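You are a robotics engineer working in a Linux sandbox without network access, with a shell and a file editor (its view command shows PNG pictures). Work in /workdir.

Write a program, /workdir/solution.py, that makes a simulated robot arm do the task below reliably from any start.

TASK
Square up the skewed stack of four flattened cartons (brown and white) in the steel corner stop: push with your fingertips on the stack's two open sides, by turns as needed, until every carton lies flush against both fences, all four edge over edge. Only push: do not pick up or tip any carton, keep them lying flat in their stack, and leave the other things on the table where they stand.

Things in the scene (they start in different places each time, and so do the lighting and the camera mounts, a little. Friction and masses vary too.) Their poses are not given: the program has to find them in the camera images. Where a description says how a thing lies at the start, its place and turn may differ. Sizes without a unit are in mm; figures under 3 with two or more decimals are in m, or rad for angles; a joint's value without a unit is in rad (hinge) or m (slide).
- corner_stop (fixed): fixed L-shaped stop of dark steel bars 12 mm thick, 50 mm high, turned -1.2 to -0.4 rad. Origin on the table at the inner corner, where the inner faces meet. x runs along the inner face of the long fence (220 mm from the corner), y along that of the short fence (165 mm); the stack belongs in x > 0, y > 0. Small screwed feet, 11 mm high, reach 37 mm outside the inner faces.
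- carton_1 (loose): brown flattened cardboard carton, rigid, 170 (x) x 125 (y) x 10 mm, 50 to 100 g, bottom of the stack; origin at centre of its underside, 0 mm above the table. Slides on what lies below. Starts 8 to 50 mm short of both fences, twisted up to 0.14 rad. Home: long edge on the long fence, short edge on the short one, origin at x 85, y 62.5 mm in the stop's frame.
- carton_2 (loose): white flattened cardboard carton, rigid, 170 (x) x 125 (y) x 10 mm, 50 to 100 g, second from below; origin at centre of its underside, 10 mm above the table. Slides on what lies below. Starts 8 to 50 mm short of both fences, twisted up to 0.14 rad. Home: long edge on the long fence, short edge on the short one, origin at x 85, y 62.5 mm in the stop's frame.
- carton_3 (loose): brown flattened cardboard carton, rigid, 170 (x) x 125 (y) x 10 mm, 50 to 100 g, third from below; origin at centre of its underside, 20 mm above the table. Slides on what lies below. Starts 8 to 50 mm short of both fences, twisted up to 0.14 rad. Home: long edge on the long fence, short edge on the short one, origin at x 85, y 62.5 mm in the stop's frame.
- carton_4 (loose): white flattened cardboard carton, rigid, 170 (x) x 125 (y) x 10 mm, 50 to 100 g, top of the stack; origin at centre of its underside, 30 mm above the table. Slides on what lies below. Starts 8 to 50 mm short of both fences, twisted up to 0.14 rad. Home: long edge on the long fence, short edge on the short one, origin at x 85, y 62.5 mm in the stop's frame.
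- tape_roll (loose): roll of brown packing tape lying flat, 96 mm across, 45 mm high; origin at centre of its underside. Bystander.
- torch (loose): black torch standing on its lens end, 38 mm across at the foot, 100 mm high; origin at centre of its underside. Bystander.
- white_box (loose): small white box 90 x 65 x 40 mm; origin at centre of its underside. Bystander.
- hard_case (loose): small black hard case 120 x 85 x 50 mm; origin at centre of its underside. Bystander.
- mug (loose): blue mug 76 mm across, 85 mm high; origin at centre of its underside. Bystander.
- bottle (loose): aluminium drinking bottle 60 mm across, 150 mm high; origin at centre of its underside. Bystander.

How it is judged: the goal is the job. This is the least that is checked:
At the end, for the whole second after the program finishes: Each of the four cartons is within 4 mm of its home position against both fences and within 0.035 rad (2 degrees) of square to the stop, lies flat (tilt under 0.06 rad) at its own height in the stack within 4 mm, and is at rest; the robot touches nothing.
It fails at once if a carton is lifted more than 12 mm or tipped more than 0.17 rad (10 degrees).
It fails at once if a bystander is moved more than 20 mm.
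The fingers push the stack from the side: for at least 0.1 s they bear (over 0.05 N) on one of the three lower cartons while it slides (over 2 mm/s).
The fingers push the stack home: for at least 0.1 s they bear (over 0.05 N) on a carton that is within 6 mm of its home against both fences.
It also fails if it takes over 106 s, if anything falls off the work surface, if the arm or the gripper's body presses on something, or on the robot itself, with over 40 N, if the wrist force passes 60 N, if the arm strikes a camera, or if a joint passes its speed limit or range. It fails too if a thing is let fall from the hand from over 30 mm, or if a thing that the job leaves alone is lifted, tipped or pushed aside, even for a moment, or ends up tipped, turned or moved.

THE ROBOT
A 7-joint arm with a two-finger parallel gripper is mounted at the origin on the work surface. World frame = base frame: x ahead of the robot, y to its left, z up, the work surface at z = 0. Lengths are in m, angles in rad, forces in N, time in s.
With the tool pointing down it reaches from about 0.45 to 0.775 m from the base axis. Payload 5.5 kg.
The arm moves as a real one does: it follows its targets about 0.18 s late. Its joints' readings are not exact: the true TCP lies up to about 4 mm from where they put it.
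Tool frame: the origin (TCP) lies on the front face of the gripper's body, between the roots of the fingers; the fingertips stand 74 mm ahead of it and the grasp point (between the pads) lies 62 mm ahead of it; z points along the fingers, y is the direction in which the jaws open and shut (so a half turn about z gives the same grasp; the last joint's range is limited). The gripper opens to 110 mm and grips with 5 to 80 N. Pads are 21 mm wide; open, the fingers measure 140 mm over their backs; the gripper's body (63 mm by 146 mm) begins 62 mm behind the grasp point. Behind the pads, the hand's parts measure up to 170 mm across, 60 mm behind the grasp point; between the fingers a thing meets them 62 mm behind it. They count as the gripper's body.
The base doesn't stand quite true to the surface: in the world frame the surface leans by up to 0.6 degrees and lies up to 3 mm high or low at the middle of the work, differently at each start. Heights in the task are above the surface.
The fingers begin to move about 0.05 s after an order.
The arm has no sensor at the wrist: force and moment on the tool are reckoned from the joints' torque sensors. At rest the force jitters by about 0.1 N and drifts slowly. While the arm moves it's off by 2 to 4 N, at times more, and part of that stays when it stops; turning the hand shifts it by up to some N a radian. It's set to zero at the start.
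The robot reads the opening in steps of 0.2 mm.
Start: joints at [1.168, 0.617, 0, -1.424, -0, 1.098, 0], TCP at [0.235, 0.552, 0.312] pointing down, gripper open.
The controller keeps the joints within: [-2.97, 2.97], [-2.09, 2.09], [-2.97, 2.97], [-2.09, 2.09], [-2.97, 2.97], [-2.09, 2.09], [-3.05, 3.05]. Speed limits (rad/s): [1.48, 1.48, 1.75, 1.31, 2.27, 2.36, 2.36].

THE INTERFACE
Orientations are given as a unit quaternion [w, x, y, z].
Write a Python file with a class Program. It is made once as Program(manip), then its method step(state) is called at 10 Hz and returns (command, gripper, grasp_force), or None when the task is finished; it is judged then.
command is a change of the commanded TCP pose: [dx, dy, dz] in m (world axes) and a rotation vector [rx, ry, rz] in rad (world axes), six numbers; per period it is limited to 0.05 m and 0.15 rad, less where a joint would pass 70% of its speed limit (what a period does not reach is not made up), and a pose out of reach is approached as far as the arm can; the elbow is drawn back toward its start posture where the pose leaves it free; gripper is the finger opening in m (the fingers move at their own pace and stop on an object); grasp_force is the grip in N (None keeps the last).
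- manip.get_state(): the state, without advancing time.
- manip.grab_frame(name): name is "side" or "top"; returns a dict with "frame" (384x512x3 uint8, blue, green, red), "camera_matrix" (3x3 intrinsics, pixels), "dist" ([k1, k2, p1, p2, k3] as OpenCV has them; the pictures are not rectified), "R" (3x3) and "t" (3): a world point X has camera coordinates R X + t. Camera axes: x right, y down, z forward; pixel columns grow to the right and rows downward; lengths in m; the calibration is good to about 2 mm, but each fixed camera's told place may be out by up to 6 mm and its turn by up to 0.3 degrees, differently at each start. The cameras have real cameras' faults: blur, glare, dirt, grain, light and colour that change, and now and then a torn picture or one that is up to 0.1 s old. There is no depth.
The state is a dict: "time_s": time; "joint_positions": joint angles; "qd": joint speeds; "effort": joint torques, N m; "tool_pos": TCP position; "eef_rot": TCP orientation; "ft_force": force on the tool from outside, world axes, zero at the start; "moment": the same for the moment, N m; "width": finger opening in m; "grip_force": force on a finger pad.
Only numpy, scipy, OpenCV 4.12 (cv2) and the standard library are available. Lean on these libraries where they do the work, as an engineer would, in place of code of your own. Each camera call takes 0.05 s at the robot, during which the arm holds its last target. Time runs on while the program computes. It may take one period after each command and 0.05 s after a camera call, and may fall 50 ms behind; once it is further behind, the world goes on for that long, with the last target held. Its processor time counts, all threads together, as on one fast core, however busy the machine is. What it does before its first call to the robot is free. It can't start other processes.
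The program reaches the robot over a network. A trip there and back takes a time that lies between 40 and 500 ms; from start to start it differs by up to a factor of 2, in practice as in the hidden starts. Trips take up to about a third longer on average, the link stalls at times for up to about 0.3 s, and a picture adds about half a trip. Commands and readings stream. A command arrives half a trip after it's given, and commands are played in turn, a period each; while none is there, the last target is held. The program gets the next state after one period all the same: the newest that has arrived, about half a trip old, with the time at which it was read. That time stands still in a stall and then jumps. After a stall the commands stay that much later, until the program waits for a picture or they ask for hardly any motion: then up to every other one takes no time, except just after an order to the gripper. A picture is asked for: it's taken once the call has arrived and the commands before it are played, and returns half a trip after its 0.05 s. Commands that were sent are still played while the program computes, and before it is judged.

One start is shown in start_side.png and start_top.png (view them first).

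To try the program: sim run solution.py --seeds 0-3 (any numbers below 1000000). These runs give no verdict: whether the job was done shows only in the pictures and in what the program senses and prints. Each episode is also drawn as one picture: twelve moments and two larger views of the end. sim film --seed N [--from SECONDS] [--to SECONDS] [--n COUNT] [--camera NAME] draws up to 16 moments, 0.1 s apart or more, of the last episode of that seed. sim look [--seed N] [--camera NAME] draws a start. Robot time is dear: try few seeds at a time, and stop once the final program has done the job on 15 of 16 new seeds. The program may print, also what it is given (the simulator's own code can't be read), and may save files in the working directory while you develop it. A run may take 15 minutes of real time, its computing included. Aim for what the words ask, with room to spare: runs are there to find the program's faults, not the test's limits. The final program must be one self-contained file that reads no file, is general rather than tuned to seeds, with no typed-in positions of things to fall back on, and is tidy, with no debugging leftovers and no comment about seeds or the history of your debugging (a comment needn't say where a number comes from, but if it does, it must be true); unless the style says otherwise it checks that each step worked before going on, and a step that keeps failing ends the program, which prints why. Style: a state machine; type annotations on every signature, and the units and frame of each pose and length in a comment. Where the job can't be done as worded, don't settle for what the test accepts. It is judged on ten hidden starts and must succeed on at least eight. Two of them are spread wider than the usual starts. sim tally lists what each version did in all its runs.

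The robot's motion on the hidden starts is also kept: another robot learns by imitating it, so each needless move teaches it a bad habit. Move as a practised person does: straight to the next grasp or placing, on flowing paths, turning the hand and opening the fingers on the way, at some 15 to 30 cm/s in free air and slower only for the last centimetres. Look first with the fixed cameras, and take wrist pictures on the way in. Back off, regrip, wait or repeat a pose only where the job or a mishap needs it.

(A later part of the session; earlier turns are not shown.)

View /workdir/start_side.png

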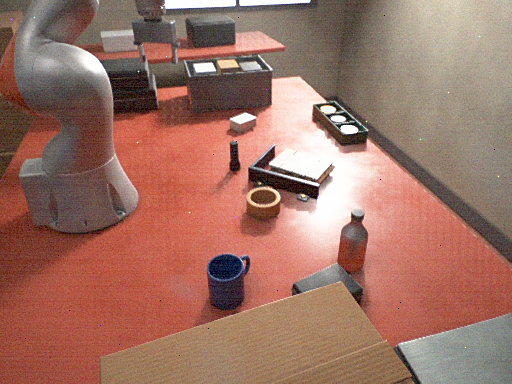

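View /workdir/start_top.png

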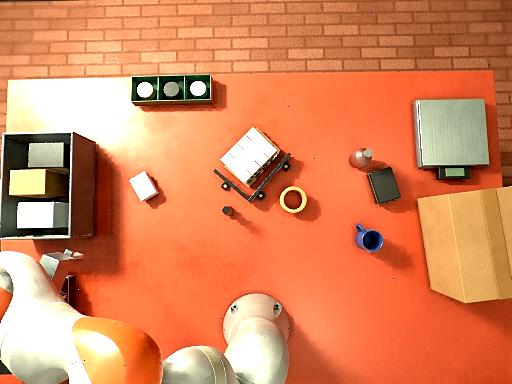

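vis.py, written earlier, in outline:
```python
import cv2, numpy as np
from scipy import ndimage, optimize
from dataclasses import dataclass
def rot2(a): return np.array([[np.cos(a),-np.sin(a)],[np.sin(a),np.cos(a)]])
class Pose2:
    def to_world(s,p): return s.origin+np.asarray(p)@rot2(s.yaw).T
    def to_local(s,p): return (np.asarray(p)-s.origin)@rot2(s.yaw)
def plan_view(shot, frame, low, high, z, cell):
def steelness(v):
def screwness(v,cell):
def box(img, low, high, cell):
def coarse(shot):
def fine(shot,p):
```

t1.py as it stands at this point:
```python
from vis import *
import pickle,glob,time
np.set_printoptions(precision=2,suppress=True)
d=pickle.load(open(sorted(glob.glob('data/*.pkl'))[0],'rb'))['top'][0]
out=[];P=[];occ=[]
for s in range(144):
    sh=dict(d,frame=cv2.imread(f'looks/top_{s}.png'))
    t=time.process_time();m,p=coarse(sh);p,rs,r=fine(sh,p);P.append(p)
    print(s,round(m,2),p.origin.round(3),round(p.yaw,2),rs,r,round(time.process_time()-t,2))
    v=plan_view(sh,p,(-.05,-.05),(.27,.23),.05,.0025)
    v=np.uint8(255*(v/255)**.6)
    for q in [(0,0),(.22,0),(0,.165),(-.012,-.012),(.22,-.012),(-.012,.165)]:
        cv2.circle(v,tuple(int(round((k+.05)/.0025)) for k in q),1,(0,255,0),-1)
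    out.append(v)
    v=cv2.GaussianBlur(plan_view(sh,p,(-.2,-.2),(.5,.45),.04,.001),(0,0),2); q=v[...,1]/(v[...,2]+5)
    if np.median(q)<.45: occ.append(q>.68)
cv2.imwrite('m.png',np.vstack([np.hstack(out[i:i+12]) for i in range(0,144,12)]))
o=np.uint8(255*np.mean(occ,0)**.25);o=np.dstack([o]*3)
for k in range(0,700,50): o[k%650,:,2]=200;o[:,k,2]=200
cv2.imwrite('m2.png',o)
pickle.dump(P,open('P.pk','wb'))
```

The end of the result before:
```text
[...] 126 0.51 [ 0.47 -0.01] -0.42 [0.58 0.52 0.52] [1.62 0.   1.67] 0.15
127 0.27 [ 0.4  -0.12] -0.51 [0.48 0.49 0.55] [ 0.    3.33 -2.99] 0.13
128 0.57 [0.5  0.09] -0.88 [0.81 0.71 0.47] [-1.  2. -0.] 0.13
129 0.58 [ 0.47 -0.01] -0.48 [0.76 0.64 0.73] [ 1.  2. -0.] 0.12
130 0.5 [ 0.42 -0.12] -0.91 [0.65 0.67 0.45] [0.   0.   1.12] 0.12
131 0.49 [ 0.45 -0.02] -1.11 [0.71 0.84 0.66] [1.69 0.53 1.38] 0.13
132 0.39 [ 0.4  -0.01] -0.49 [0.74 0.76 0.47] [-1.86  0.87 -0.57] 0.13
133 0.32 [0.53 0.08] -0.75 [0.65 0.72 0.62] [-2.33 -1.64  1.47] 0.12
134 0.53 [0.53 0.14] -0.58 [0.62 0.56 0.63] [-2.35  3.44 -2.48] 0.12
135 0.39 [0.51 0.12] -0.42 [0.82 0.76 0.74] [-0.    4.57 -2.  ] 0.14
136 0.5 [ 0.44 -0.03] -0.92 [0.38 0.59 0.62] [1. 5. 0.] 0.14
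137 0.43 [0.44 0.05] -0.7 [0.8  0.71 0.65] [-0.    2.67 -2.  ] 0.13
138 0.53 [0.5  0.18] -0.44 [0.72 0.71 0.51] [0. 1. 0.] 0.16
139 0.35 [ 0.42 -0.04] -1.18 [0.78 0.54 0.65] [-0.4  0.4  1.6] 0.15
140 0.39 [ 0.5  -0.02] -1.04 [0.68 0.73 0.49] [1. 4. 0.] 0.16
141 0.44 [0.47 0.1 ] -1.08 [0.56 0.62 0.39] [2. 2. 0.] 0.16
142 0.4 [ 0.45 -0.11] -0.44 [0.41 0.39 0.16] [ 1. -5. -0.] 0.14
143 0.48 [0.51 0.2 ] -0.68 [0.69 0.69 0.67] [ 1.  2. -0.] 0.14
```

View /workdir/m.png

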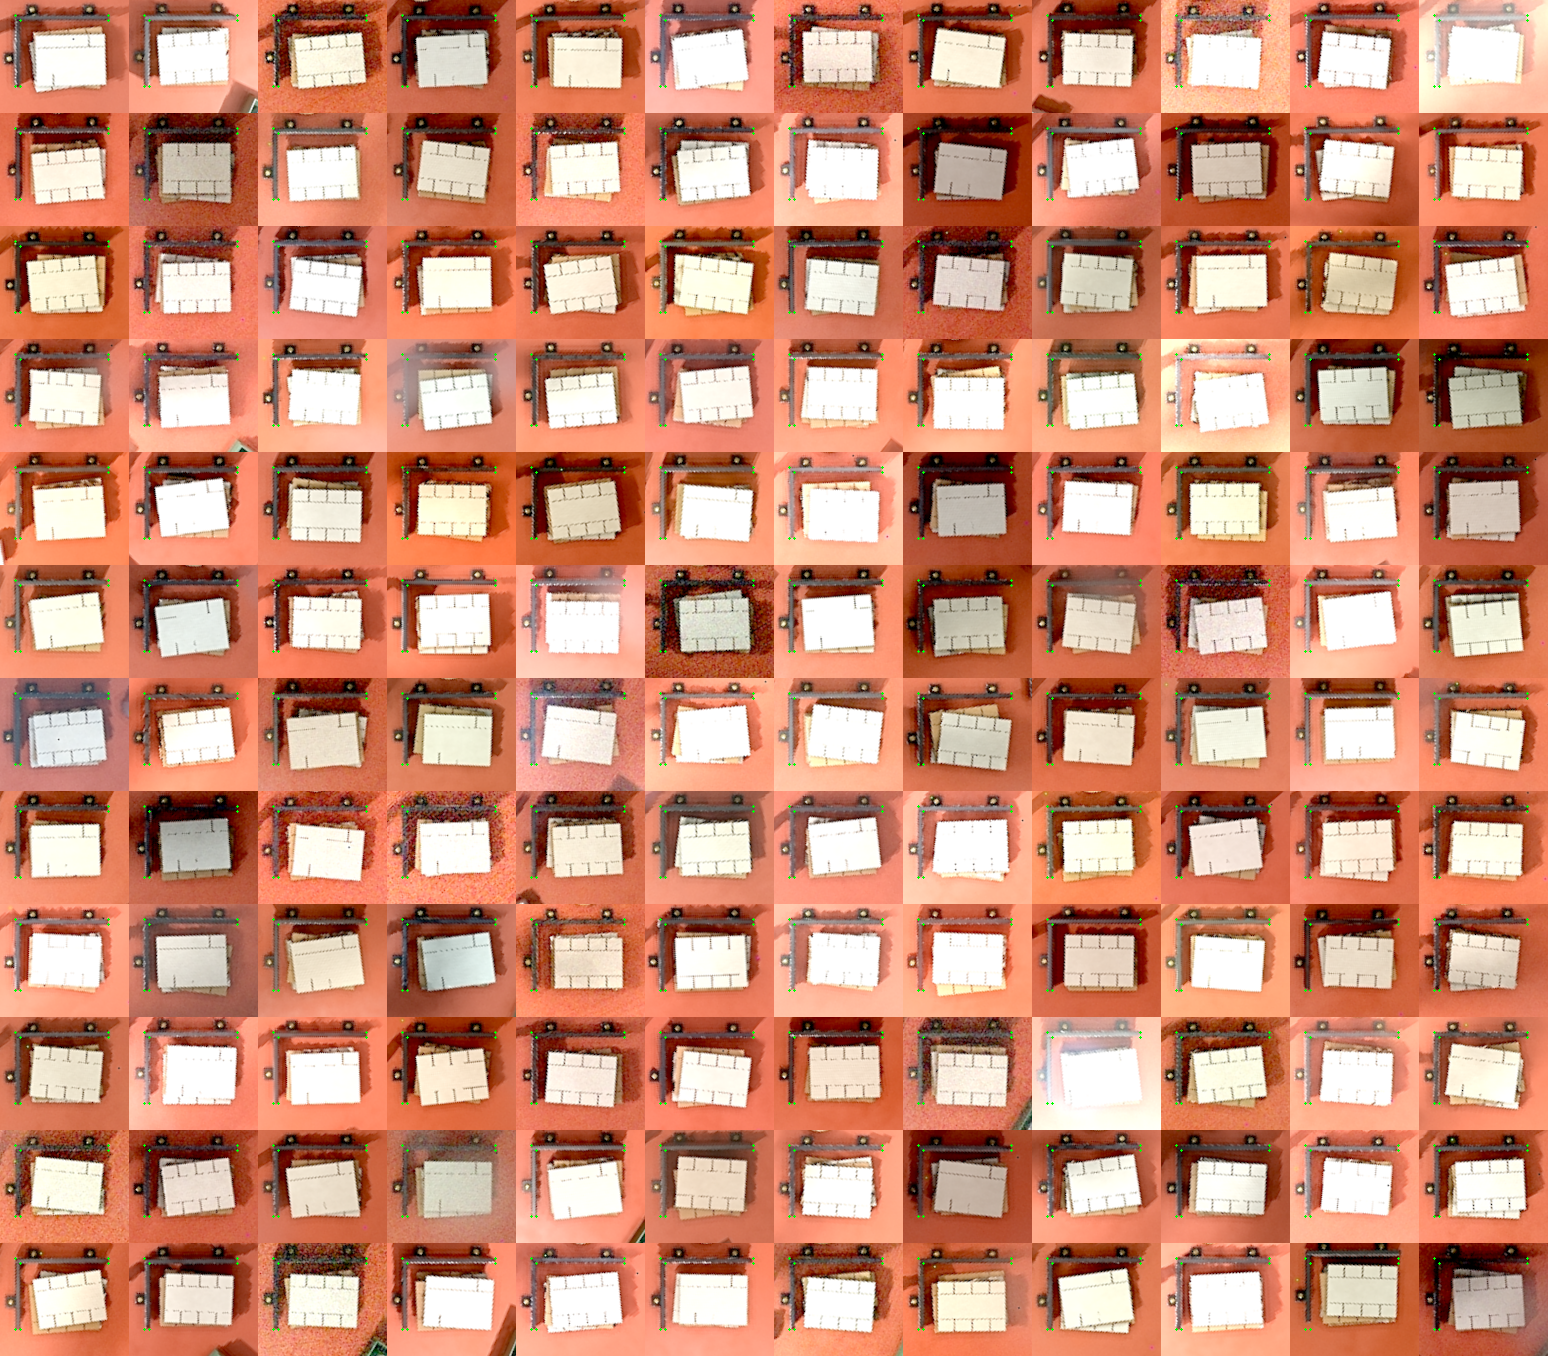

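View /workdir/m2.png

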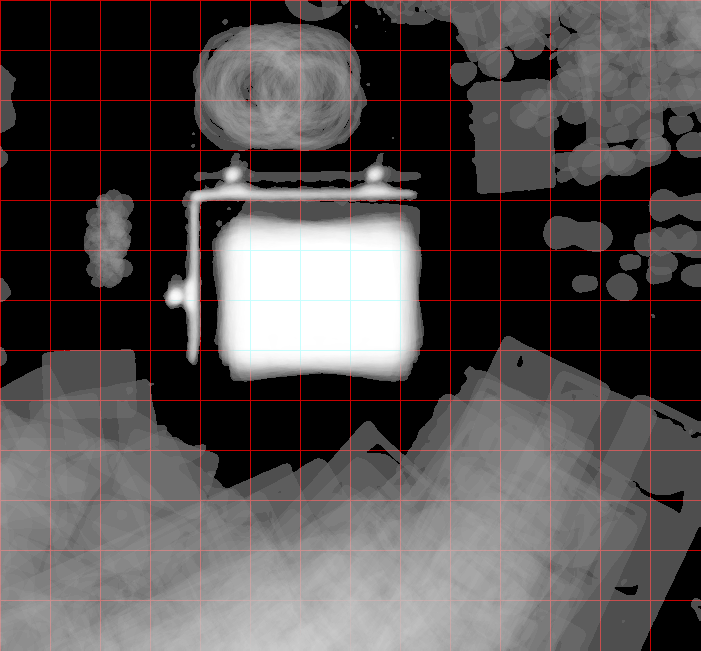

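```bash
cd /workdir; cat > solution.py <<'E'
"""Square up a stack of four cartons in a corner stop by pushing with the fingertips.

The top camera gives the pose of the stop and the outline of the stack. The hand
comes down beside the long open side, feels for the table and, with its fingers
apart, pushes the stack against the long fence. It then swings over the corner and
pushes the stack along that fence into the short one. Each push ends on force.
A last look decides whether another round is needed.

Units: m, rad, N, s. Frames:
  world  the robot's base frame, z up.
  stop   origin at the stop's inner corner, x along the long fence, y along the short.
A "hand pose" is [x, y, z, yaw] in the world frame: x and y of the point midway
between the fingertips, z of the lowest fingertip corner, and the heading of the
line along which the fingers push (square to the jaws' travel).
"""
from __future__ import annotations

from collections import deque
from dataclasses import dataclass
from enum import Enum, auto
from typing import Any, Callable, Optional

import cv2
import numpy as np
from numpy.typing import ArrayLike
from scipy import ndimage, optimize
from scipy.spatial.transform import Rotation

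Array = np.ndarray
Record = dict[str, Any]
Command = tuple[list[float], float, float]

# Shapes of the things (m; x and y in the stop frame, heights above the table).
CARTON = np.array([0.170, 0.125])
STACK_HEIGHT = 0.040
CARTON_HEIGHT = 0.010
FENCE_LENGTH = np.array([0.220, 0.165])
FENCE_HEIGHT = 0.050
SCREWS = np.array([[0.034, -0.024], [0.179, -0.024], [-0.024, 0.100]])  # on the feet
SCREW_HEIGHT = 0.010
MAX_OVERHANG = 0.058  # farthest that a carton's corner may stand beyond its home
END, FLANK = 0, 1  # the open sides, as the stop axis each faces: short edge, long edge

# The robot (m).
FINGER_LENGTH = 0.074  # TCP to fingertips
FINGER_HALF_WIDTH = 0.0105  # along the push
FINGER_THICKNESS = 0.015  # along the jaws' travel
SHOULDER_HEIGHT = 0.36
UPPER_ARM, FOREARM = 0.42, 0.40
WRIST_TO_TIP = 0.284
UPRIGHT_REACH = 0.775  # from the base axis, with the tool pointing down
OPENING = 0.065  # between the fingers while they push
GRIP_FORCE = 40.0  # N

# Distances that shape the moves (m).
APPROACH_HEIGHT = 0.130  # fingertips above world z = 0, on the way in
LOOK_HEIGHT = 0.170  # fingertips above world z = 0, after withdrawing
HOP_HEIGHT = 0.068  # fingertips above the table, over the stack's corner
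PUSH_HEIGHT = 0.0042  # fingertips above the table, so that they meet the bottom carton
SIDE_CLEARANCE = 0.017  # from the stack's outline to the fingers as they come down
TABLE_DOUBT = 0.009  # how far the table may be from world z = 0
FENCE_DOUBT = 0.014  # how far a fence may be from where the camera puts it
FLUSH_TOLERANCE = 0.003  # of the stack's open edges in the last look
END_SLANT = 0.05  # m/m: drift toward the long fence that keeps the cartons on it
LOOK_SWING = 0.50  # rad about the base, which takes the arm out of the camera's way

# Pace.
PERIOD = 0.1  # s
FREE_SPEED = 0.28  # m/s
NEAR_SPEED = 0.16  # m/s, beside the stack
PUSH_SPEED = 0.07  # m/s
CREEP_SPEED = 0.005  # m/s
ACCELERATION = 0.6  # m/s^2
YAW_RATE = 1.25  # rad/s
ELBOW_RATE = 0.70  # rad/s, inside the rate at which the controller cuts commands short

# Contact. The arm is very stiff and its readings come late, so while it feels
# for a contact its target may run only a little ahead of the last reading.
MAX_LEAD = 0.0015  # m
TABLE_FORCE = 7.0  # N
SEAT_FORCE = 9.0  # N, well above the stack's sliding friction
BUMP_FORCE = 22.0  # N, on a move that should meet nothing solid
STALL_TIME = 1.5  # s without progress
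MAX_SLIP = 0.005  # m that the arm may rest off its target

MAX_LOOKS = 3
MAX_ROUNDS = 3
MIN_STOP_SCORE = 0.08


# ---------------------------------------------------------------- geometry

def turn(yaw: float) -> Array:
    """2x2 rotation by yaw (rad)."""
    return np.array([[np.cos(yaw), -np.sin(yaw)], [np.sin(yaw), np.cos(yaw)]])


@dataclass(frozen=True)
class Frame:
    """A frame in the table's plane."""

    origin: Array  # m, world x and y
    yaw: float  # rad, about world z

    def to_world(self, points: ArrayLike) -> Array:
        """World x, y (m) of points given in this frame (m)."""
        return self.origin + np.asarray(points) @ turn(self.yaw).T

    def to_local(self, points: ArrayLike) -> Array:
        """This frame's x, y (m) of points given in the world frame (m)."""
        return (np.asarray(points) - self.origin) @ turn(self.yaw)


def tip_drop(rotation: Rotation) -> float:
    """How far (m) the lowest fingertip corner lies below the fingertips' midpoint."""
    up = np.abs(rotation.as_matrix()[2])
    return float(up[0] * FINGER_HALF_WIDTH + up[1] * (OPENING / 2 + FINGER_THICKNESS))


def tool_pose(hand: Array) -> tuple[Array, Rotation]:
    """TCP position (m) and rotation in the world frame for a hand pose.

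    The tool points down, and leans outward only where it could not reach otherwise.
    """
    radius = np.hypot(hand[0], hand[1])
    lean = np.arcsin(np.clip((radius - UPRIGHT_REACH) / WRIST_TO_TIP, 0.0, 0.5))
    rotation = (Rotation.from_rotvec(lean * np.array([hand[1], -hand[0], 0.0]) / radius)
                * Rotation.from_euler("yz", [np.pi, hand[3]]))
    tip = hand[:3] + [0.0, 0.0, tip_drop(rotation)]
    return tip - rotation.apply([0.0, 0.0, FINGER_LENGTH]), rotation


def read_rotation(state: Record) -> Rotation:
    """The tool's rotation in the world frame, as the robot reads it."""
    return Rotation.from_quat(state["eef_rot"], scalar_first=True)


def read_hand(state: Record) -> Array:
    """The hand pose as the robot reads it."""
    rotation = read_rotation(state)
    tip = state["tool_pos"] + rotation.apply([0.0, 0.0, FINGER_LENGTH])
    heading = rotation.apply([-1.0, 0.0, 0.0])
    return np.array([tip[0], tip[1], tip[2] - tip_drop(rotation),
                     np.arctan2(heading[1], heading[0])])


def elbow_angle(hands: Array) -> Array:
    """The elbow's bend (rad) at each of some hand poses."""
    radius = np.minimum(np.hypot(hands[:, 0], hands[:, 1]), UPRIGHT_REACH)
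    span = np.hypot(radius, hands[:, 2] + WRIST_TO_TIP - SHOULDER_HEIGHT)
    cosine = (span**2 - UPPER_ARM**2 - FOREARM**2) / (2 * UPPER_ARM * FOREARM)
    return np.arccos(np.clip(cosine, -1.0, 1.0))


# ---------------------------------------------------------------- paths

@dataclass(frozen=True)
class Waypoint:
    """A corner or the end of a path."""

    hand: Array  # hand pose
    speed: float  # m/s, on the way to it
    blend: float = 0.0  # m before and after it over which the corner is rounded


def round_corners(start: Array, waypoints: list[Waypoint]) -> tuple[Array, Array]:
    """Closely spaced hand poses along a rounded path, and the speed cap (m/s) at each."""
    share = np.linspace(0.0, 1.0, 41)[1:, None]
    poses, caps = [start[None]], [np.array([waypoints[0].speed])]
    for point, following in zip(waypoints, waypoints[1:] + waypoints[-1:]):
        here, corner = poses[-1][-1], point.hand
        ends = []
        for neighbour, most in ((here, 0.95), (following.hand, 0.5)):
            length = max(np.linalg.norm((neighbour - corner)[:3]), 1e-9)
            ends.append(corner + (neighbour - corner) * min(point.blend / length, most))
        poses.append(here + (ends[0] - here) * share)
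        caps.append(np.full(len(share), point.speed))
        poses.append((1 - share)**2 * ends[0] + 2 * share * (1 - share) * corner
                     + share**2 * ends[1])
        caps.append(point.speed + (following.speed - point.speed) * share[:, 0])
    path, cap = np.vstack(poses), np.concatenate(caps)
    moved = np.r_[True, np.linalg.norm(np.diff(path[:, :3], axis=0), axis=1) > 1e-8]
    return path[moved], cap[moved]


def plan_path(start: Array, waypoints: list[Waypoint]) -> deque[Array]:
    """Hand poses, one a period, that flow from rest at start to rest at the last waypoint."""
    path, cap = round_corners(start, waypoints)
    steps = np.diff(path, axis=0)
    lengths = np.linalg.norm(steps[:, :3], axis=1)
    least_times = np.maximum(np.abs(steps[:, 3]) / YAW_RATE,
                             np.abs(np.diff(elbow_angle(path))) / ELBOW_RATE)
    step_cap = np.minimum(cap[1:], lengths / np.maximum(least_times, 1e-9))
    bends = np.linalg.norm(np.diff(steps[:, :3] / lengths[:, None], axis=0), axis=1)
    radii = (lengths[:-1] + lengths[1:]) / 2 / np.maximum(bends, 1e-9)
    speed = np.r_[0.0, np.min([step_cap[:-1], step_cap[1:], np.sqrt(ACCELERATION * radii)],
                              axis=0), 0.0]
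    for i, length in enumerate(lengths):
        speed[i + 1] = min(speed[i + 1], np.sqrt(speed[i]**2 + 2 * ACCELERATION * length))
    for i, length in reversed(list(enumerate(lengths))):
        speed[i] = min(speed[i], np.sqrt(speed[i + 1]**2 + 2 * ACCELERATION * length))
    times = np.r_[0.0, np.cumsum(2 * lengths / (speed[:-1] + speed[1:]))]
    ticks = np.linspace(0.0, times[-1], int(np.ceil(times[-1] / PERIOD)) + 1)[1:]
    return deque(np.column_stack([np.interp(ticks, times, column) for column in path.T]))


# ---------------------------------------------------------------- vision

def take_picture(manip: Any) -> Record:
    """A top picture, as the median of three frames to drop grain and tears."""
    shots = [manip.grab_frame("top") for _ in range(3)]
    a, b, c = (shot["frame"] for shot in shots)
    median = np.maximum(np.minimum(a, b), np.minimum(np.maximum(a, b), c))
    return {**shots[0], "frame": median}


def plan_view(shot: Record, frame: Frame, low: ArrayLike, high: ArrayLike,
              height: float, cell: float) -> Array:
    """The picture laid onto the level plane at world z = height (m).

    It spans low to high (m, in frame), cell metres a pixel, columns along x.
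    """
    plane = np.zeros((3, 3))
    plane[:2, :2] = turn(frame.yaw) * cell
    plane[:, 2] = [*frame.to_world(low), height]
    homography = shot["R"] @ plane
    homography[:, 2] += shot["t"]
    size = [int(n) + 1 for n in np.round(np.subtract(high, low) / cell)]
    maps = cv2.initUndistortRectifyMap(shot["camera_matrix"], shot["dist"],
                                       np.linalg.inv(homography), np.eye(3), size, cv2.CV_32FC1)
    return cv2.remap(shot["frame"].astype(np.float32), *maps, cv2.INTER_LINEAR,
                     borderMode=cv2.BORDER_REPLICATE)


def greyness(view: Array) -> Array:
    """0 on the red table, lit or shaded, up to 1 on colourless things."""
    blue, green, red = cv2.split(view)
    redness = (red - (green + blue) / 2) / (red + 8)
    return np.clip(1 - redness / max(float(np.median(redness)), 0.05), 0, 1)


def steelness(view: Array) -> Array:
    """High on what is both dark and colourless."""
    red = view[..., 2]
    darkness = np.clip((1 - red / (np.median(red) + 1)) / 0.35, 0, 1)
    return greyness(view) * darkness - 0.5 * np.log(red + 10)


def screwness(view: Array, cell: float) -> Array:
    """High on bright spots of a screw head's size; cell is in m a pixel."""
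    light = np.log(view[..., 1] + view[..., 2] + 20)
    return (cv2.GaussianBlur(light, (0, 0), 0.003 / cell)
            - cv2.GaussianBlur(light, (0, 0), 0.006 / cell))


def box_mean(image: Array, low: ArrayLike, high: ArrayLike, cell: float) -> Array:
    """For each pixel, the mean over the box from low to high (m) away from it."""
    first, last = (np.round(np.asarray(corner) / cell).astype(int) for corner in (low, high))
    mean = cv2.blur(image, (last - first + 1).tolist(), anchor=(0, 0),
                    borderType=cv2.BORDER_REPLICATE)
    shift = np.float32([[1, 0, -first[0]], [0, 1, -first[1]]])
    return cv2.warpAffine(mean, shift, mean.shape[::-1], flags=cv2.INTER_NEAREST,
                          borderMode=cv2.BORDER_REPLICATE)


def fence_contrast(steel: Array, axis: int, cell: float) -> Array:
    """For each pixel taken as the stop's corner, how the fence along axis stands out."""
    order = slice(None) if axis == 0 else slice(None, None, -1)
    outside, bar, inside = (
        box_mean(steel, (0.0, near)[order], (FENCE_LENGTH[axis], far)[order], cell)
        for near, far in ((-0.028, -0.020), (-0.008, -0.004), (0.004, 0.012)))  # m, across
    return np.maximum(bar - (outside + inside) / 2, 0)


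def search_stop(shot: Record) -> tuple[float, Frame]:
    """Search the space ahead of the arm for two fences and three screws about a pale stack.

    Returns the best match's score and its frame, good to a few mm.
    """
    cell, half = 0.004, 0.46  # m
    area = Frame(np.array([0.6, 0.0]), 0.0)  # the middle of the arm's reach
    tops, feet = (plan_view(shot, area, (-half, -half), (half, half), height, cell)
                  for height in (FENCE_HEIGHT, SCREW_HEIGHT))
    spots = np.maximum(cv2.dilate(screwness(feet, cell), np.ones((3, 3))), 0)
    features = np.dstack([steelness(tops), greyness(tops), spots])
    size = len(features)
    matches = []
    for yaw in np.arange(-1.6, 0.01, 0.04):
        spin = cv2.getRotationMatrix2D(((size - 1) / 2,) * 2, np.degrees(yaw), 1)
        steel, pale, screw = cv2.split(
            cv2.warpAffine(features, spin, (size, size), borderMode=cv2.BORDER_REPLICATE))
        fences = np.sqrt(fence_contrast(steel, 0, cell) * fence_contrast(steel, 1, cell))
        screws = sum(np.sqrt(box_mean(screw, spot, spot, cell)) for spot in SCREWS) / 3
        stack = box_mean(pale, (0.05, 0.05), CARTON, cell)
        _, score, _, pixel = cv2.minMaxLoc(fences * stack * (screws**2 + 0.03))
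        corner = Frame(area.origin, yaw).to_world(np.array(pixel) * cell - half)
        matches.append((score, Frame(corner, float(yaw))))
    return max(matches, key=lambda match: match[0])


def refine_stop(shot: Record, rough: Frame) -> Frame:
    """Fit the stop's frame to its screws and to the middle lines of its fences."""
    cell, low, high = 0.001, np.array([-0.06, -0.06]), (0.26, 0.20)  # m, rough frame
    spots = screwness(plan_view(shot, rough, low, high, SCREW_HEIGHT, cell), cell)
    steel = steelness(plan_view(shot, rough, low, high, FENCE_HEIGHT, cell))
    ridges = cv2.GaussianBlur(steel, (0, 0), 4) - cv2.GaussianBlur(steel, (0, 0), 10)
    bars = np.vstack([np.linspace((0.0, -0.006), (FENCE_LENGTH[0] - 0.01, -0.006), 40),
                      np.linspace((-0.006, 0.0), (-0.006, FENCE_LENGTH[1] - 0.01), 30)])
    scale = np.array([0.001, 0.001, 0.01])  # m, m and rad a unit of the search

    def misfit(offset: Array) -> float:
        x, y, yaw = offset * scale
        trial = Frame(np.array([x, y]), yaw)
        on_screws, on_bars = (
            ndimage.map_coordinates(image, ((trial.to_world(points) - low) / cell).T[::-1],
                                    order=1).mean()
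            for image, points in ((spots, SCREWS), (ridges, bars)))
        return -float(on_screws + 0.5 * on_bars)

    seed = optimize.brute(misfit, [(-6, 6), (-6, 6), (-4.5, 4.5)], Ns=7, finish=None)
    simplex = seed + np.vstack([np.zeros(3), np.eye(3)])
    x, y, yaw = scale * optimize.fmin(misfit, seed, initial_simplex=simplex, xtol=0.02,
                                      disp=False)
    return Frame(rough.to_world((x, y)), rough.yaw + yaw)


def overhang(shot: Record, stop: Frame, side: int, span: tuple[float, float],
             height: float, level: float) -> Optional[float]:
    """How far (m) the stack's outline stands beyond its home on an open side.

    span is the stretch of that side to measure (m, stop frame) and height the plane
    to measure in (m). The outline lies where the colour has come the share level of
    the way from the table's to the white carton's. None if glare hides the outline.
    """
    cell, inset = 0.001, 0.015  # m
    low, high = np.full(2, span[0]), np.full(2, span[1])
    low[side], high[side] = CARTON[side] - inset, CARTON[side] + MAX_OVERHANG + 0.02
    view = plan_view(shot, stop, low, high, height, cell)
    lanes = cv2.blur(view if side == END else view.transpose(1, 0, 2), (1, 15))
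    tint = lanes[..., 1] / (lanes[..., 2] + 5)
    white, table = np.percentile(tint[:, :8], 75), np.percentile(tint[:, -20:], 30)
    if white - table < 0.15:
        return None
    closed = ndimage.grey_closing(tint, size=(1, 7))
    on_stack = np.cumprod(closed > table + level * (white - table), axis=1)
    return float((on_stack.sum(axis=1).max() - 0.5) * cell - inset)


def room_needed(shot: Record, stop: Frame) -> Array:
    """How far (m) any carton may stand beyond its home, on the END and on the FLANK."""
    seen = (overhang(shot, stop, END, (0.02, 0.17), CARTON_HEIGHT, 0.3),
            overhang(shot, stop, FLANK, (0.05, 0.17), CARTON_HEIGHT, 0.3))
    return np.clip([MAX_OVERHANG if gap is None else gap for gap in seen], 0.0, MAX_OVERHANG)


def gaps_left(shot: Record, stop: Frame) -> list[Optional[float]]:
    """How far (m) the pushed stack stands beyond its home, on the END and on the FLANK."""
    return [overhang(shot, stop, side, (0.015, CARTON[1 - side] - 0.015), STACK_HEIGHT, 0.5)
            for side in (END, FLANK)]


# ---------------------------------------------------------------- the task

class Phase(Enum):
    """The states of the program."""

    LOOK = auto()  # find the stop and the stack
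    APPROACH = auto()  # fly to the FLANK and come down beside it
    TOUCH = auto()  # feel for the table
    PUSH = auto()  # get to the present side and push the stack nearly home
    SEAT = auto()  # creep on until the fence pushes back
    WITHDRAW = auto()  # leave the stack and the camera's view of it
    CHECK = auto()  # look whether the stack is flush
    DONE = auto()


@dataclass
class Probe:
    """A slow straight move that ends on contact."""

    direction: Array  # unit vector, world frame
    left: float  # m that it may still travel
    force: float  # N against the direction that counts as contact
    bias: Array  # N, world frame: the force reading before contact
    progress_time: float  # s, when it last advanced


class Program:
    """State machine; step() runs the present phase for one period."""

    def __init__(self, manip: Any) -> None:
        self.manip = manip
        self.state: Record = manip.get_state()
        self.phase = Phase.LOOK
        self.handlers: dict[Phase, Callable[[], None]] = {
            Phase.LOOK: self.look, Phase.APPROACH: self.approach, Phase.TOUCH: self.touch,
            Phase.PUSH: self.push, Phase.SEAT: self.seat, Phase.WITHDRAW: self.withdraw,
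            Phase.CHECK: self.check}
        self.target = read_hand(self.state)  # commanded hand pose
        self.sent = (self.state["tool_pos"], read_rotation(self.state))  # commanded TCP, world
        self.path: deque[Array] = deque()  # hand poses still to command
        self.path_start = self.target  # hand pose read when the path was planned
        self.probe: Optional[Probe] = None
        self.forces: deque[Array] = deque(maxlen=5)  # N, world frame, the latest readings
        self.stop: Optional[Frame] = None
        self.room = np.zeros(2)  # m, see room_needed
        self.table = 0.0  # m, world z of the table as the hand feels it
        self.side = FLANK
        self.looks = 0
        self.rounds = 0
        self.mishap: Optional[str] = None  # what went wrong in this round

    def step(self, state: Record) -> Optional[Command]:
        """Run one period. Returns the change of the TCP pose (world frame) and the grip."""
        self.state = state
        self.forces.append(state["ft_force"])
        self.handlers[self.phase]()
        if self.phase is Phase.DONE:
            return None
        position, rotation = tool_pose(self.target)
        change = [*(position - self.sent[0]), *(rotation * self.sent[1].inv()).as_rotvec()]
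        self.sent = (position, rotation)
        return change, OPENING, GRIP_FORCE

    # ---- phases

    def look(self) -> None:
        """Find the stop and set off for the stack."""
        shot = take_picture(self.manip)
        score, rough = search_stop(shot)
        self.looks += 1
        if score >= MIN_STOP_SCORE:
            self.stop = refine_stop(shot, rough)
            self.begin_round(shot)
        elif self.looks >= MAX_LOOKS:
            self.finish("Failed: the top camera shows no corner stop with a stack in it.")

    def approach(self) -> None:
        """Follow the path down to just above the table."""
        if self.follow_path():
            self.begin_probe(Phase.TOUCH, np.array([0.0, 0.0, -1.0]),
                             2 * TABLE_DOUBT + 0.005, TABLE_FORCE)

    def touch(self) -> None:
        """Note the table's height on contact, and start the push on the FLANK."""
        if self.creep():
            self.table = float(read_hand(self.state)[2])
            lifted = self.target.copy()
            lifted[2] = self.table + PUSH_HEIGHT
            self.begin_path(Phase.PUSH, [Waypoint(lifted, PUSH_SPEED, 0.002),
                                         self.nearly_home(self.stop.to_local(lifted[:2]))])

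    def push(self) -> None:
        """Follow the path to where the stack could first be home."""
        if self.follow_path():
            direction = np.r_[turn(self.stop.yaw) @ self.push_direction(), 0.0]
            self.begin_probe(Phase.SEAT, direction, 2 * FENCE_DOUBT + 0.008, SEAT_FORCE)

    def seat(self) -> None:
        """On contact with the fence go on to the END, or leave if that was the END."""
        if not self.creep():
            return
        if self.side == FLANK:
            self.begin_hop()
        else:
            self.begin_withdrawal()

    def withdraw(self) -> None:
        """Follow the path away from the stack."""
        if self.follow_path():
            self.phase = Phase.CHECK

    def check(self) -> None:
        """Finish if both pushes seated and the stack looks flush; else push again."""
        shot = take_picture(self.manip)
        gaps = gaps_left(shot, self.stop)
        seen = [abs(gap) for gap in gaps if gap is not None]
        if self.mishap is None and max(seen, default=0.0) > FLUSH_TOLERANCE:
            self.mishap = f"an edge of the stack lies {max(seen) * 1e3:.1f} mm from its home"
        if self.mishap is None:
            sight = "it looks flush" if len(seen) == len(gaps) else "glare hides its edges"
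            self.finish(f"Done: the stack seated on both fences and {sight}.")
        elif self.rounds >= MAX_ROUNDS:
            self.finish(f"Failed after {self.rounds} rounds: {self.mishap}.")
        else:
            print(f"Pushing again: {self.mishap}.")
            self.begin_round(shot)

    # ---- transitions

    def begin_round(self, shot: Record) -> None:
        """Measure the stack and plan the way down beside the middle of its FLANK."""
        self.rounds += 1
        self.mishap = None
        self.side = FLANK
        self.room = room_needed(shot, self.stop)
        # The cartons' middles lie about 15 mm nearer home than the outermost corner says.
        middle = CARTON[END] / 2 + max(self.room[END] - 0.015, 0.0)
        spot = (middle, self.stand_off(FLANK))  # m, stop frame
        self.begin_path(Phase.APPROACH, [
            Waypoint(self.hand_at(spot, APPROACH_HEIGHT, FLANK), FREE_SPEED, 0.07),
            Waypoint(self.hand_at(spot, TABLE_DOUBT, FLANK), NEAR_SPEED)])

    def begin_hop(self) -> None:
        """Plan the swing over the stack's corner and the push on its END."""
        x, y = self.stop.to_local(read_hand(self.state)[:2])  # m, stop frame
        middle = y - FINGER_HALF_WIDTH - CARTON[FLANK] / 2
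        spot = np.array([self.stand_off(END), middle + END_SLANT * self.room[END]])
        low, high = self.table + PUSH_HEIGHT, self.table + HOP_HEIGHT  # m, world z
        self.side = END
        self.begin_path(Phase.PUSH, [
            Waypoint(self.hand_at((x, y + 0.010), low, FLANK), NEAR_SPEED, 0.006),
            Waypoint(self.hand_at((x + 0.01, y + 0.018), high, FLANK), NEAR_SPEED, 0.028),
            Waypoint(self.hand_at(spot + (0.003, 0.0), high, END), FREE_SPEED, 0.025),
            Waypoint(self.hand_at(spot, low, END), NEAR_SPEED, 0.007),
            self.nearly_home(spot)])

    def begin_withdrawal(self) -> None:
        """Plan the way off the stack, up, and round the base out of the camera's way."""
        hand = read_hand(self.state)
        back = turn(self.stop.yaw)[:, self.side]  # unit vector, world frame
        free = hand + np.r_[0.010 * back, 0.002, 0.0]
        above = np.r_[free[:2], max(APPROACH_HEIGHT, hand[2] + 0.01), hand[3]]
        stack = self.stop.to_world(CARTON / 2)  # m, world frame
        aside = np.r_[turn(LOOK_SWING) @ stack, LOOK_HEIGHT, hand[3] + LOOK_SWING]
        self.begin_path(Phase.WITHDRAW, [Waypoint(free, NEAR_SPEED, 0.006),
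                                         Waypoint(above, FREE_SPEED, 0.07),
                                         Waypoint(aside, FREE_SPEED)])

    def begin_path(self, phase: Phase, waypoints: list[Waypoint]) -> None:
        """Enter a phase that follows a path, and take the path's first step."""
        self.phase = phase
        self.path = plan_path(self.target, waypoints)
        self.path_start = read_hand(self.state)
        self.target = self.path.popleft()

    def begin_probe(self, phase: Phase, direction: Array, travel: float, force: float) -> None:
        """Enter a phase that creeps up to travel (m) along direction (world) until force (N)."""
        self.phase = phase
        self.probe = Probe(direction, travel, force, np.median(self.forces, axis=0),
                           self.state["time_s"])

    def abandon_round(self, reason: str) -> None:
        """Give up this round: back to where the hand was last read, then away."""
        if self.phase is Phase.WITHDRAW:
            self.finish(f"Failed: {reason}.")
            return
        self.mishap = reason
        self.begin_withdrawal()

    def finish(self, message: str) -> None:
        """End the program and say why."""
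        print(message)
        self.phase = Phase.DONE

    # ---- motion

    def follow_path(self) -> bool:
        """Take the path's next step. True once it has all been commanded."""
        under_way = np.linalg.norm((read_hand(self.state) - self.path_start)[:3]) > 0.003
        if under_way and np.linalg.norm(self.state["ft_force"]) > BUMP_FORCE:
            self.abandon_round(f"the hand met something solid in {self.phase.name}")
            return False
        if self.path:
            self.target = self.path.popleft()
        return not self.path

    def creep(self) -> bool:
        """Advance the probe, never far ahead of the last reading. True on contact."""
        probe, now = self.probe, self.state["time_s"]
        if (probe.bias - self.state["ft_force"]) @ probe.direction > probe.force:
            return True
        hand = read_hand(self.state)
        lead = float(np.linalg.norm((self.target - hand)[:3]))
        advance = min(MAX_LEAD - lead, CREEP_SPEED * PERIOD)
        if probe.left <= 0:
            self.abandon_round(f"the fingers met nothing in {self.phase.name}")
        elif advance > 0.05 * CREEP_SPEED * PERIOD:
            self.target = self.target + np.r_[advance * probe.direction, 0.0]
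            probe.left -= advance
            probe.progress_time = now
        elif now - probe.progress_time > STALL_TIME:
            # The controller has cut a command short: count on from where the arm rests.
            self.target = hand
            self.sent = (self.state["tool_pos"], read_rotation(self.state))
            if lead > MAX_SLIP:
                self.abandon_round(f"the arm stopped {lead * 1e3:.0f} mm off its target")
        return False

    # ---- poses

    def hand_at(self, spot: ArrayLike, height: float, side: int) -> Array:
        """The hand pose facing a side, at spot (m, stop frame) and height (m, world z)."""
        return np.r_[self.stop.to_world(spot), height, self.stop.yaw + side * np.pi / 2]

    def stand_off(self, side: int) -> float:
        """Where (m, along the stop axis of a side) the fingers come down clear of the stack."""
        return float(CARTON[side] + self.room[side] + SIDE_CLEARANCE + FINGER_HALF_WIDTH)

    def push_direction(self) -> Array:
        """Unit vector (stop frame) of the push on the present side."""
        direction = np.array([0.0, -1.0] if self.side == FLANK else [-1.0, -END_SLANT])
        return direction / np.linalg.norm(direction)

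    def nearly_home(self, spot: Array) -> Waypoint:
        """The end of the brisk part of a push from spot (m, stop frame)."""
        direction = self.push_direction()
        goal = CARTON[self.side] + FINGER_HALF_WIDTH + FENCE_DOUBT
        end = spot + direction * (goal - spot[self.side]) / direction[self.side]
        return Waypoint(self.hand_at(end, self.table + PUSH_HEIGHT, self.side), PUSH_SPEED)
E
cat > t3.py <<'E'
from solution import *
import pickle,glob,time
d=pickle.load(open(sorted(glob.glob('data/*.pkl'))[0],'rb'))['top'][0]
P=pickle.load(open('P.pk','rb'))
out=[];R=[];sc=[]
for s in range(144):
    sh=dict(d,frame=cv2.imread(f'looks/top_{s}.png'))
    t=time.process_time();m,p0=search_stop(sh);p=refine_stop(sh,p0);room=room_needed(sh,p);t=time.process_time()-t
    e=np.r_[p.to_local(P[s].origin)*1e3,np.degrees(p.yaw-P[s].yaw)];R.append(room);sc.append(m)
    if m<.15 or abs(e[:2]).max()>2 or abs(e[2])>.6:print(s,round(m,2),e.round(1),room,round(t,2))
    v=plan_view(sh,p,(-.05,-.05),(.27,.23),.01,.002)
    v=np.uint8(255*(v/255)**.6)
    for q in SCREWS: cv2.circle(v,tuple(int(round((k+.05)/.002)) for k in q),0,(0,0,255),-1)
    a=np.round((CARTON+room+.05)/.002).astype(int);v[35:110:2,a[0]]=(255,0,0);v[a[1],50:110:2]=(255,0,0)
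    out.append(v)
print(np.percentile(R,[0,5,50,95,100],axis=0),np.sort(sc)[:8])
cv2.imwrite('m.png',np.vstack([np.hstack(out[i:i+12]) for i in range(0,144,12)]))
E
sed -i 's/^from solution import \*/from solution import *\nimport vis/' t3.py; python3 t3.py
```

View /workdir/m.png

```text
11 0.08 [-0.1 -0.2 -0.3] [0.0465 0.058 ] 0.28
45 0.11 [ 0.1 -0.  -0. ] [0.058 0.058] 0.19
94 0.14 [0.  0.1 0. ] [0.0445 0.058 ] 0.25
103 0.13 [0.  0.3 0.1] [0.0455 0.058 ] 0.2
116 0.1 [ 0.3  0.9 -0.2] [0.058 0.058] 0.19
125 0.11 [-0.2 -0.4 -0.5] [0.0395 0.058 ] 0.26
128 0.57 [ 0.6 -0.5 -0.8] [0.0575 0.0515] 0.26
142 0.38 [-3.7 20.3  0.4] [0.0545 0.0535] 0.26
[[0.0365  0.0385 ]
 [0.03965 0.0425 ]
 [0.0495  0.0535 ]
 [0.058   0.058  ]
 [0.058   0.058  ]] [0.08154231 0.0959996  0.10723031 0.10880047 0.12928429 0.13722131
 0.15483096 0.15941004]
```

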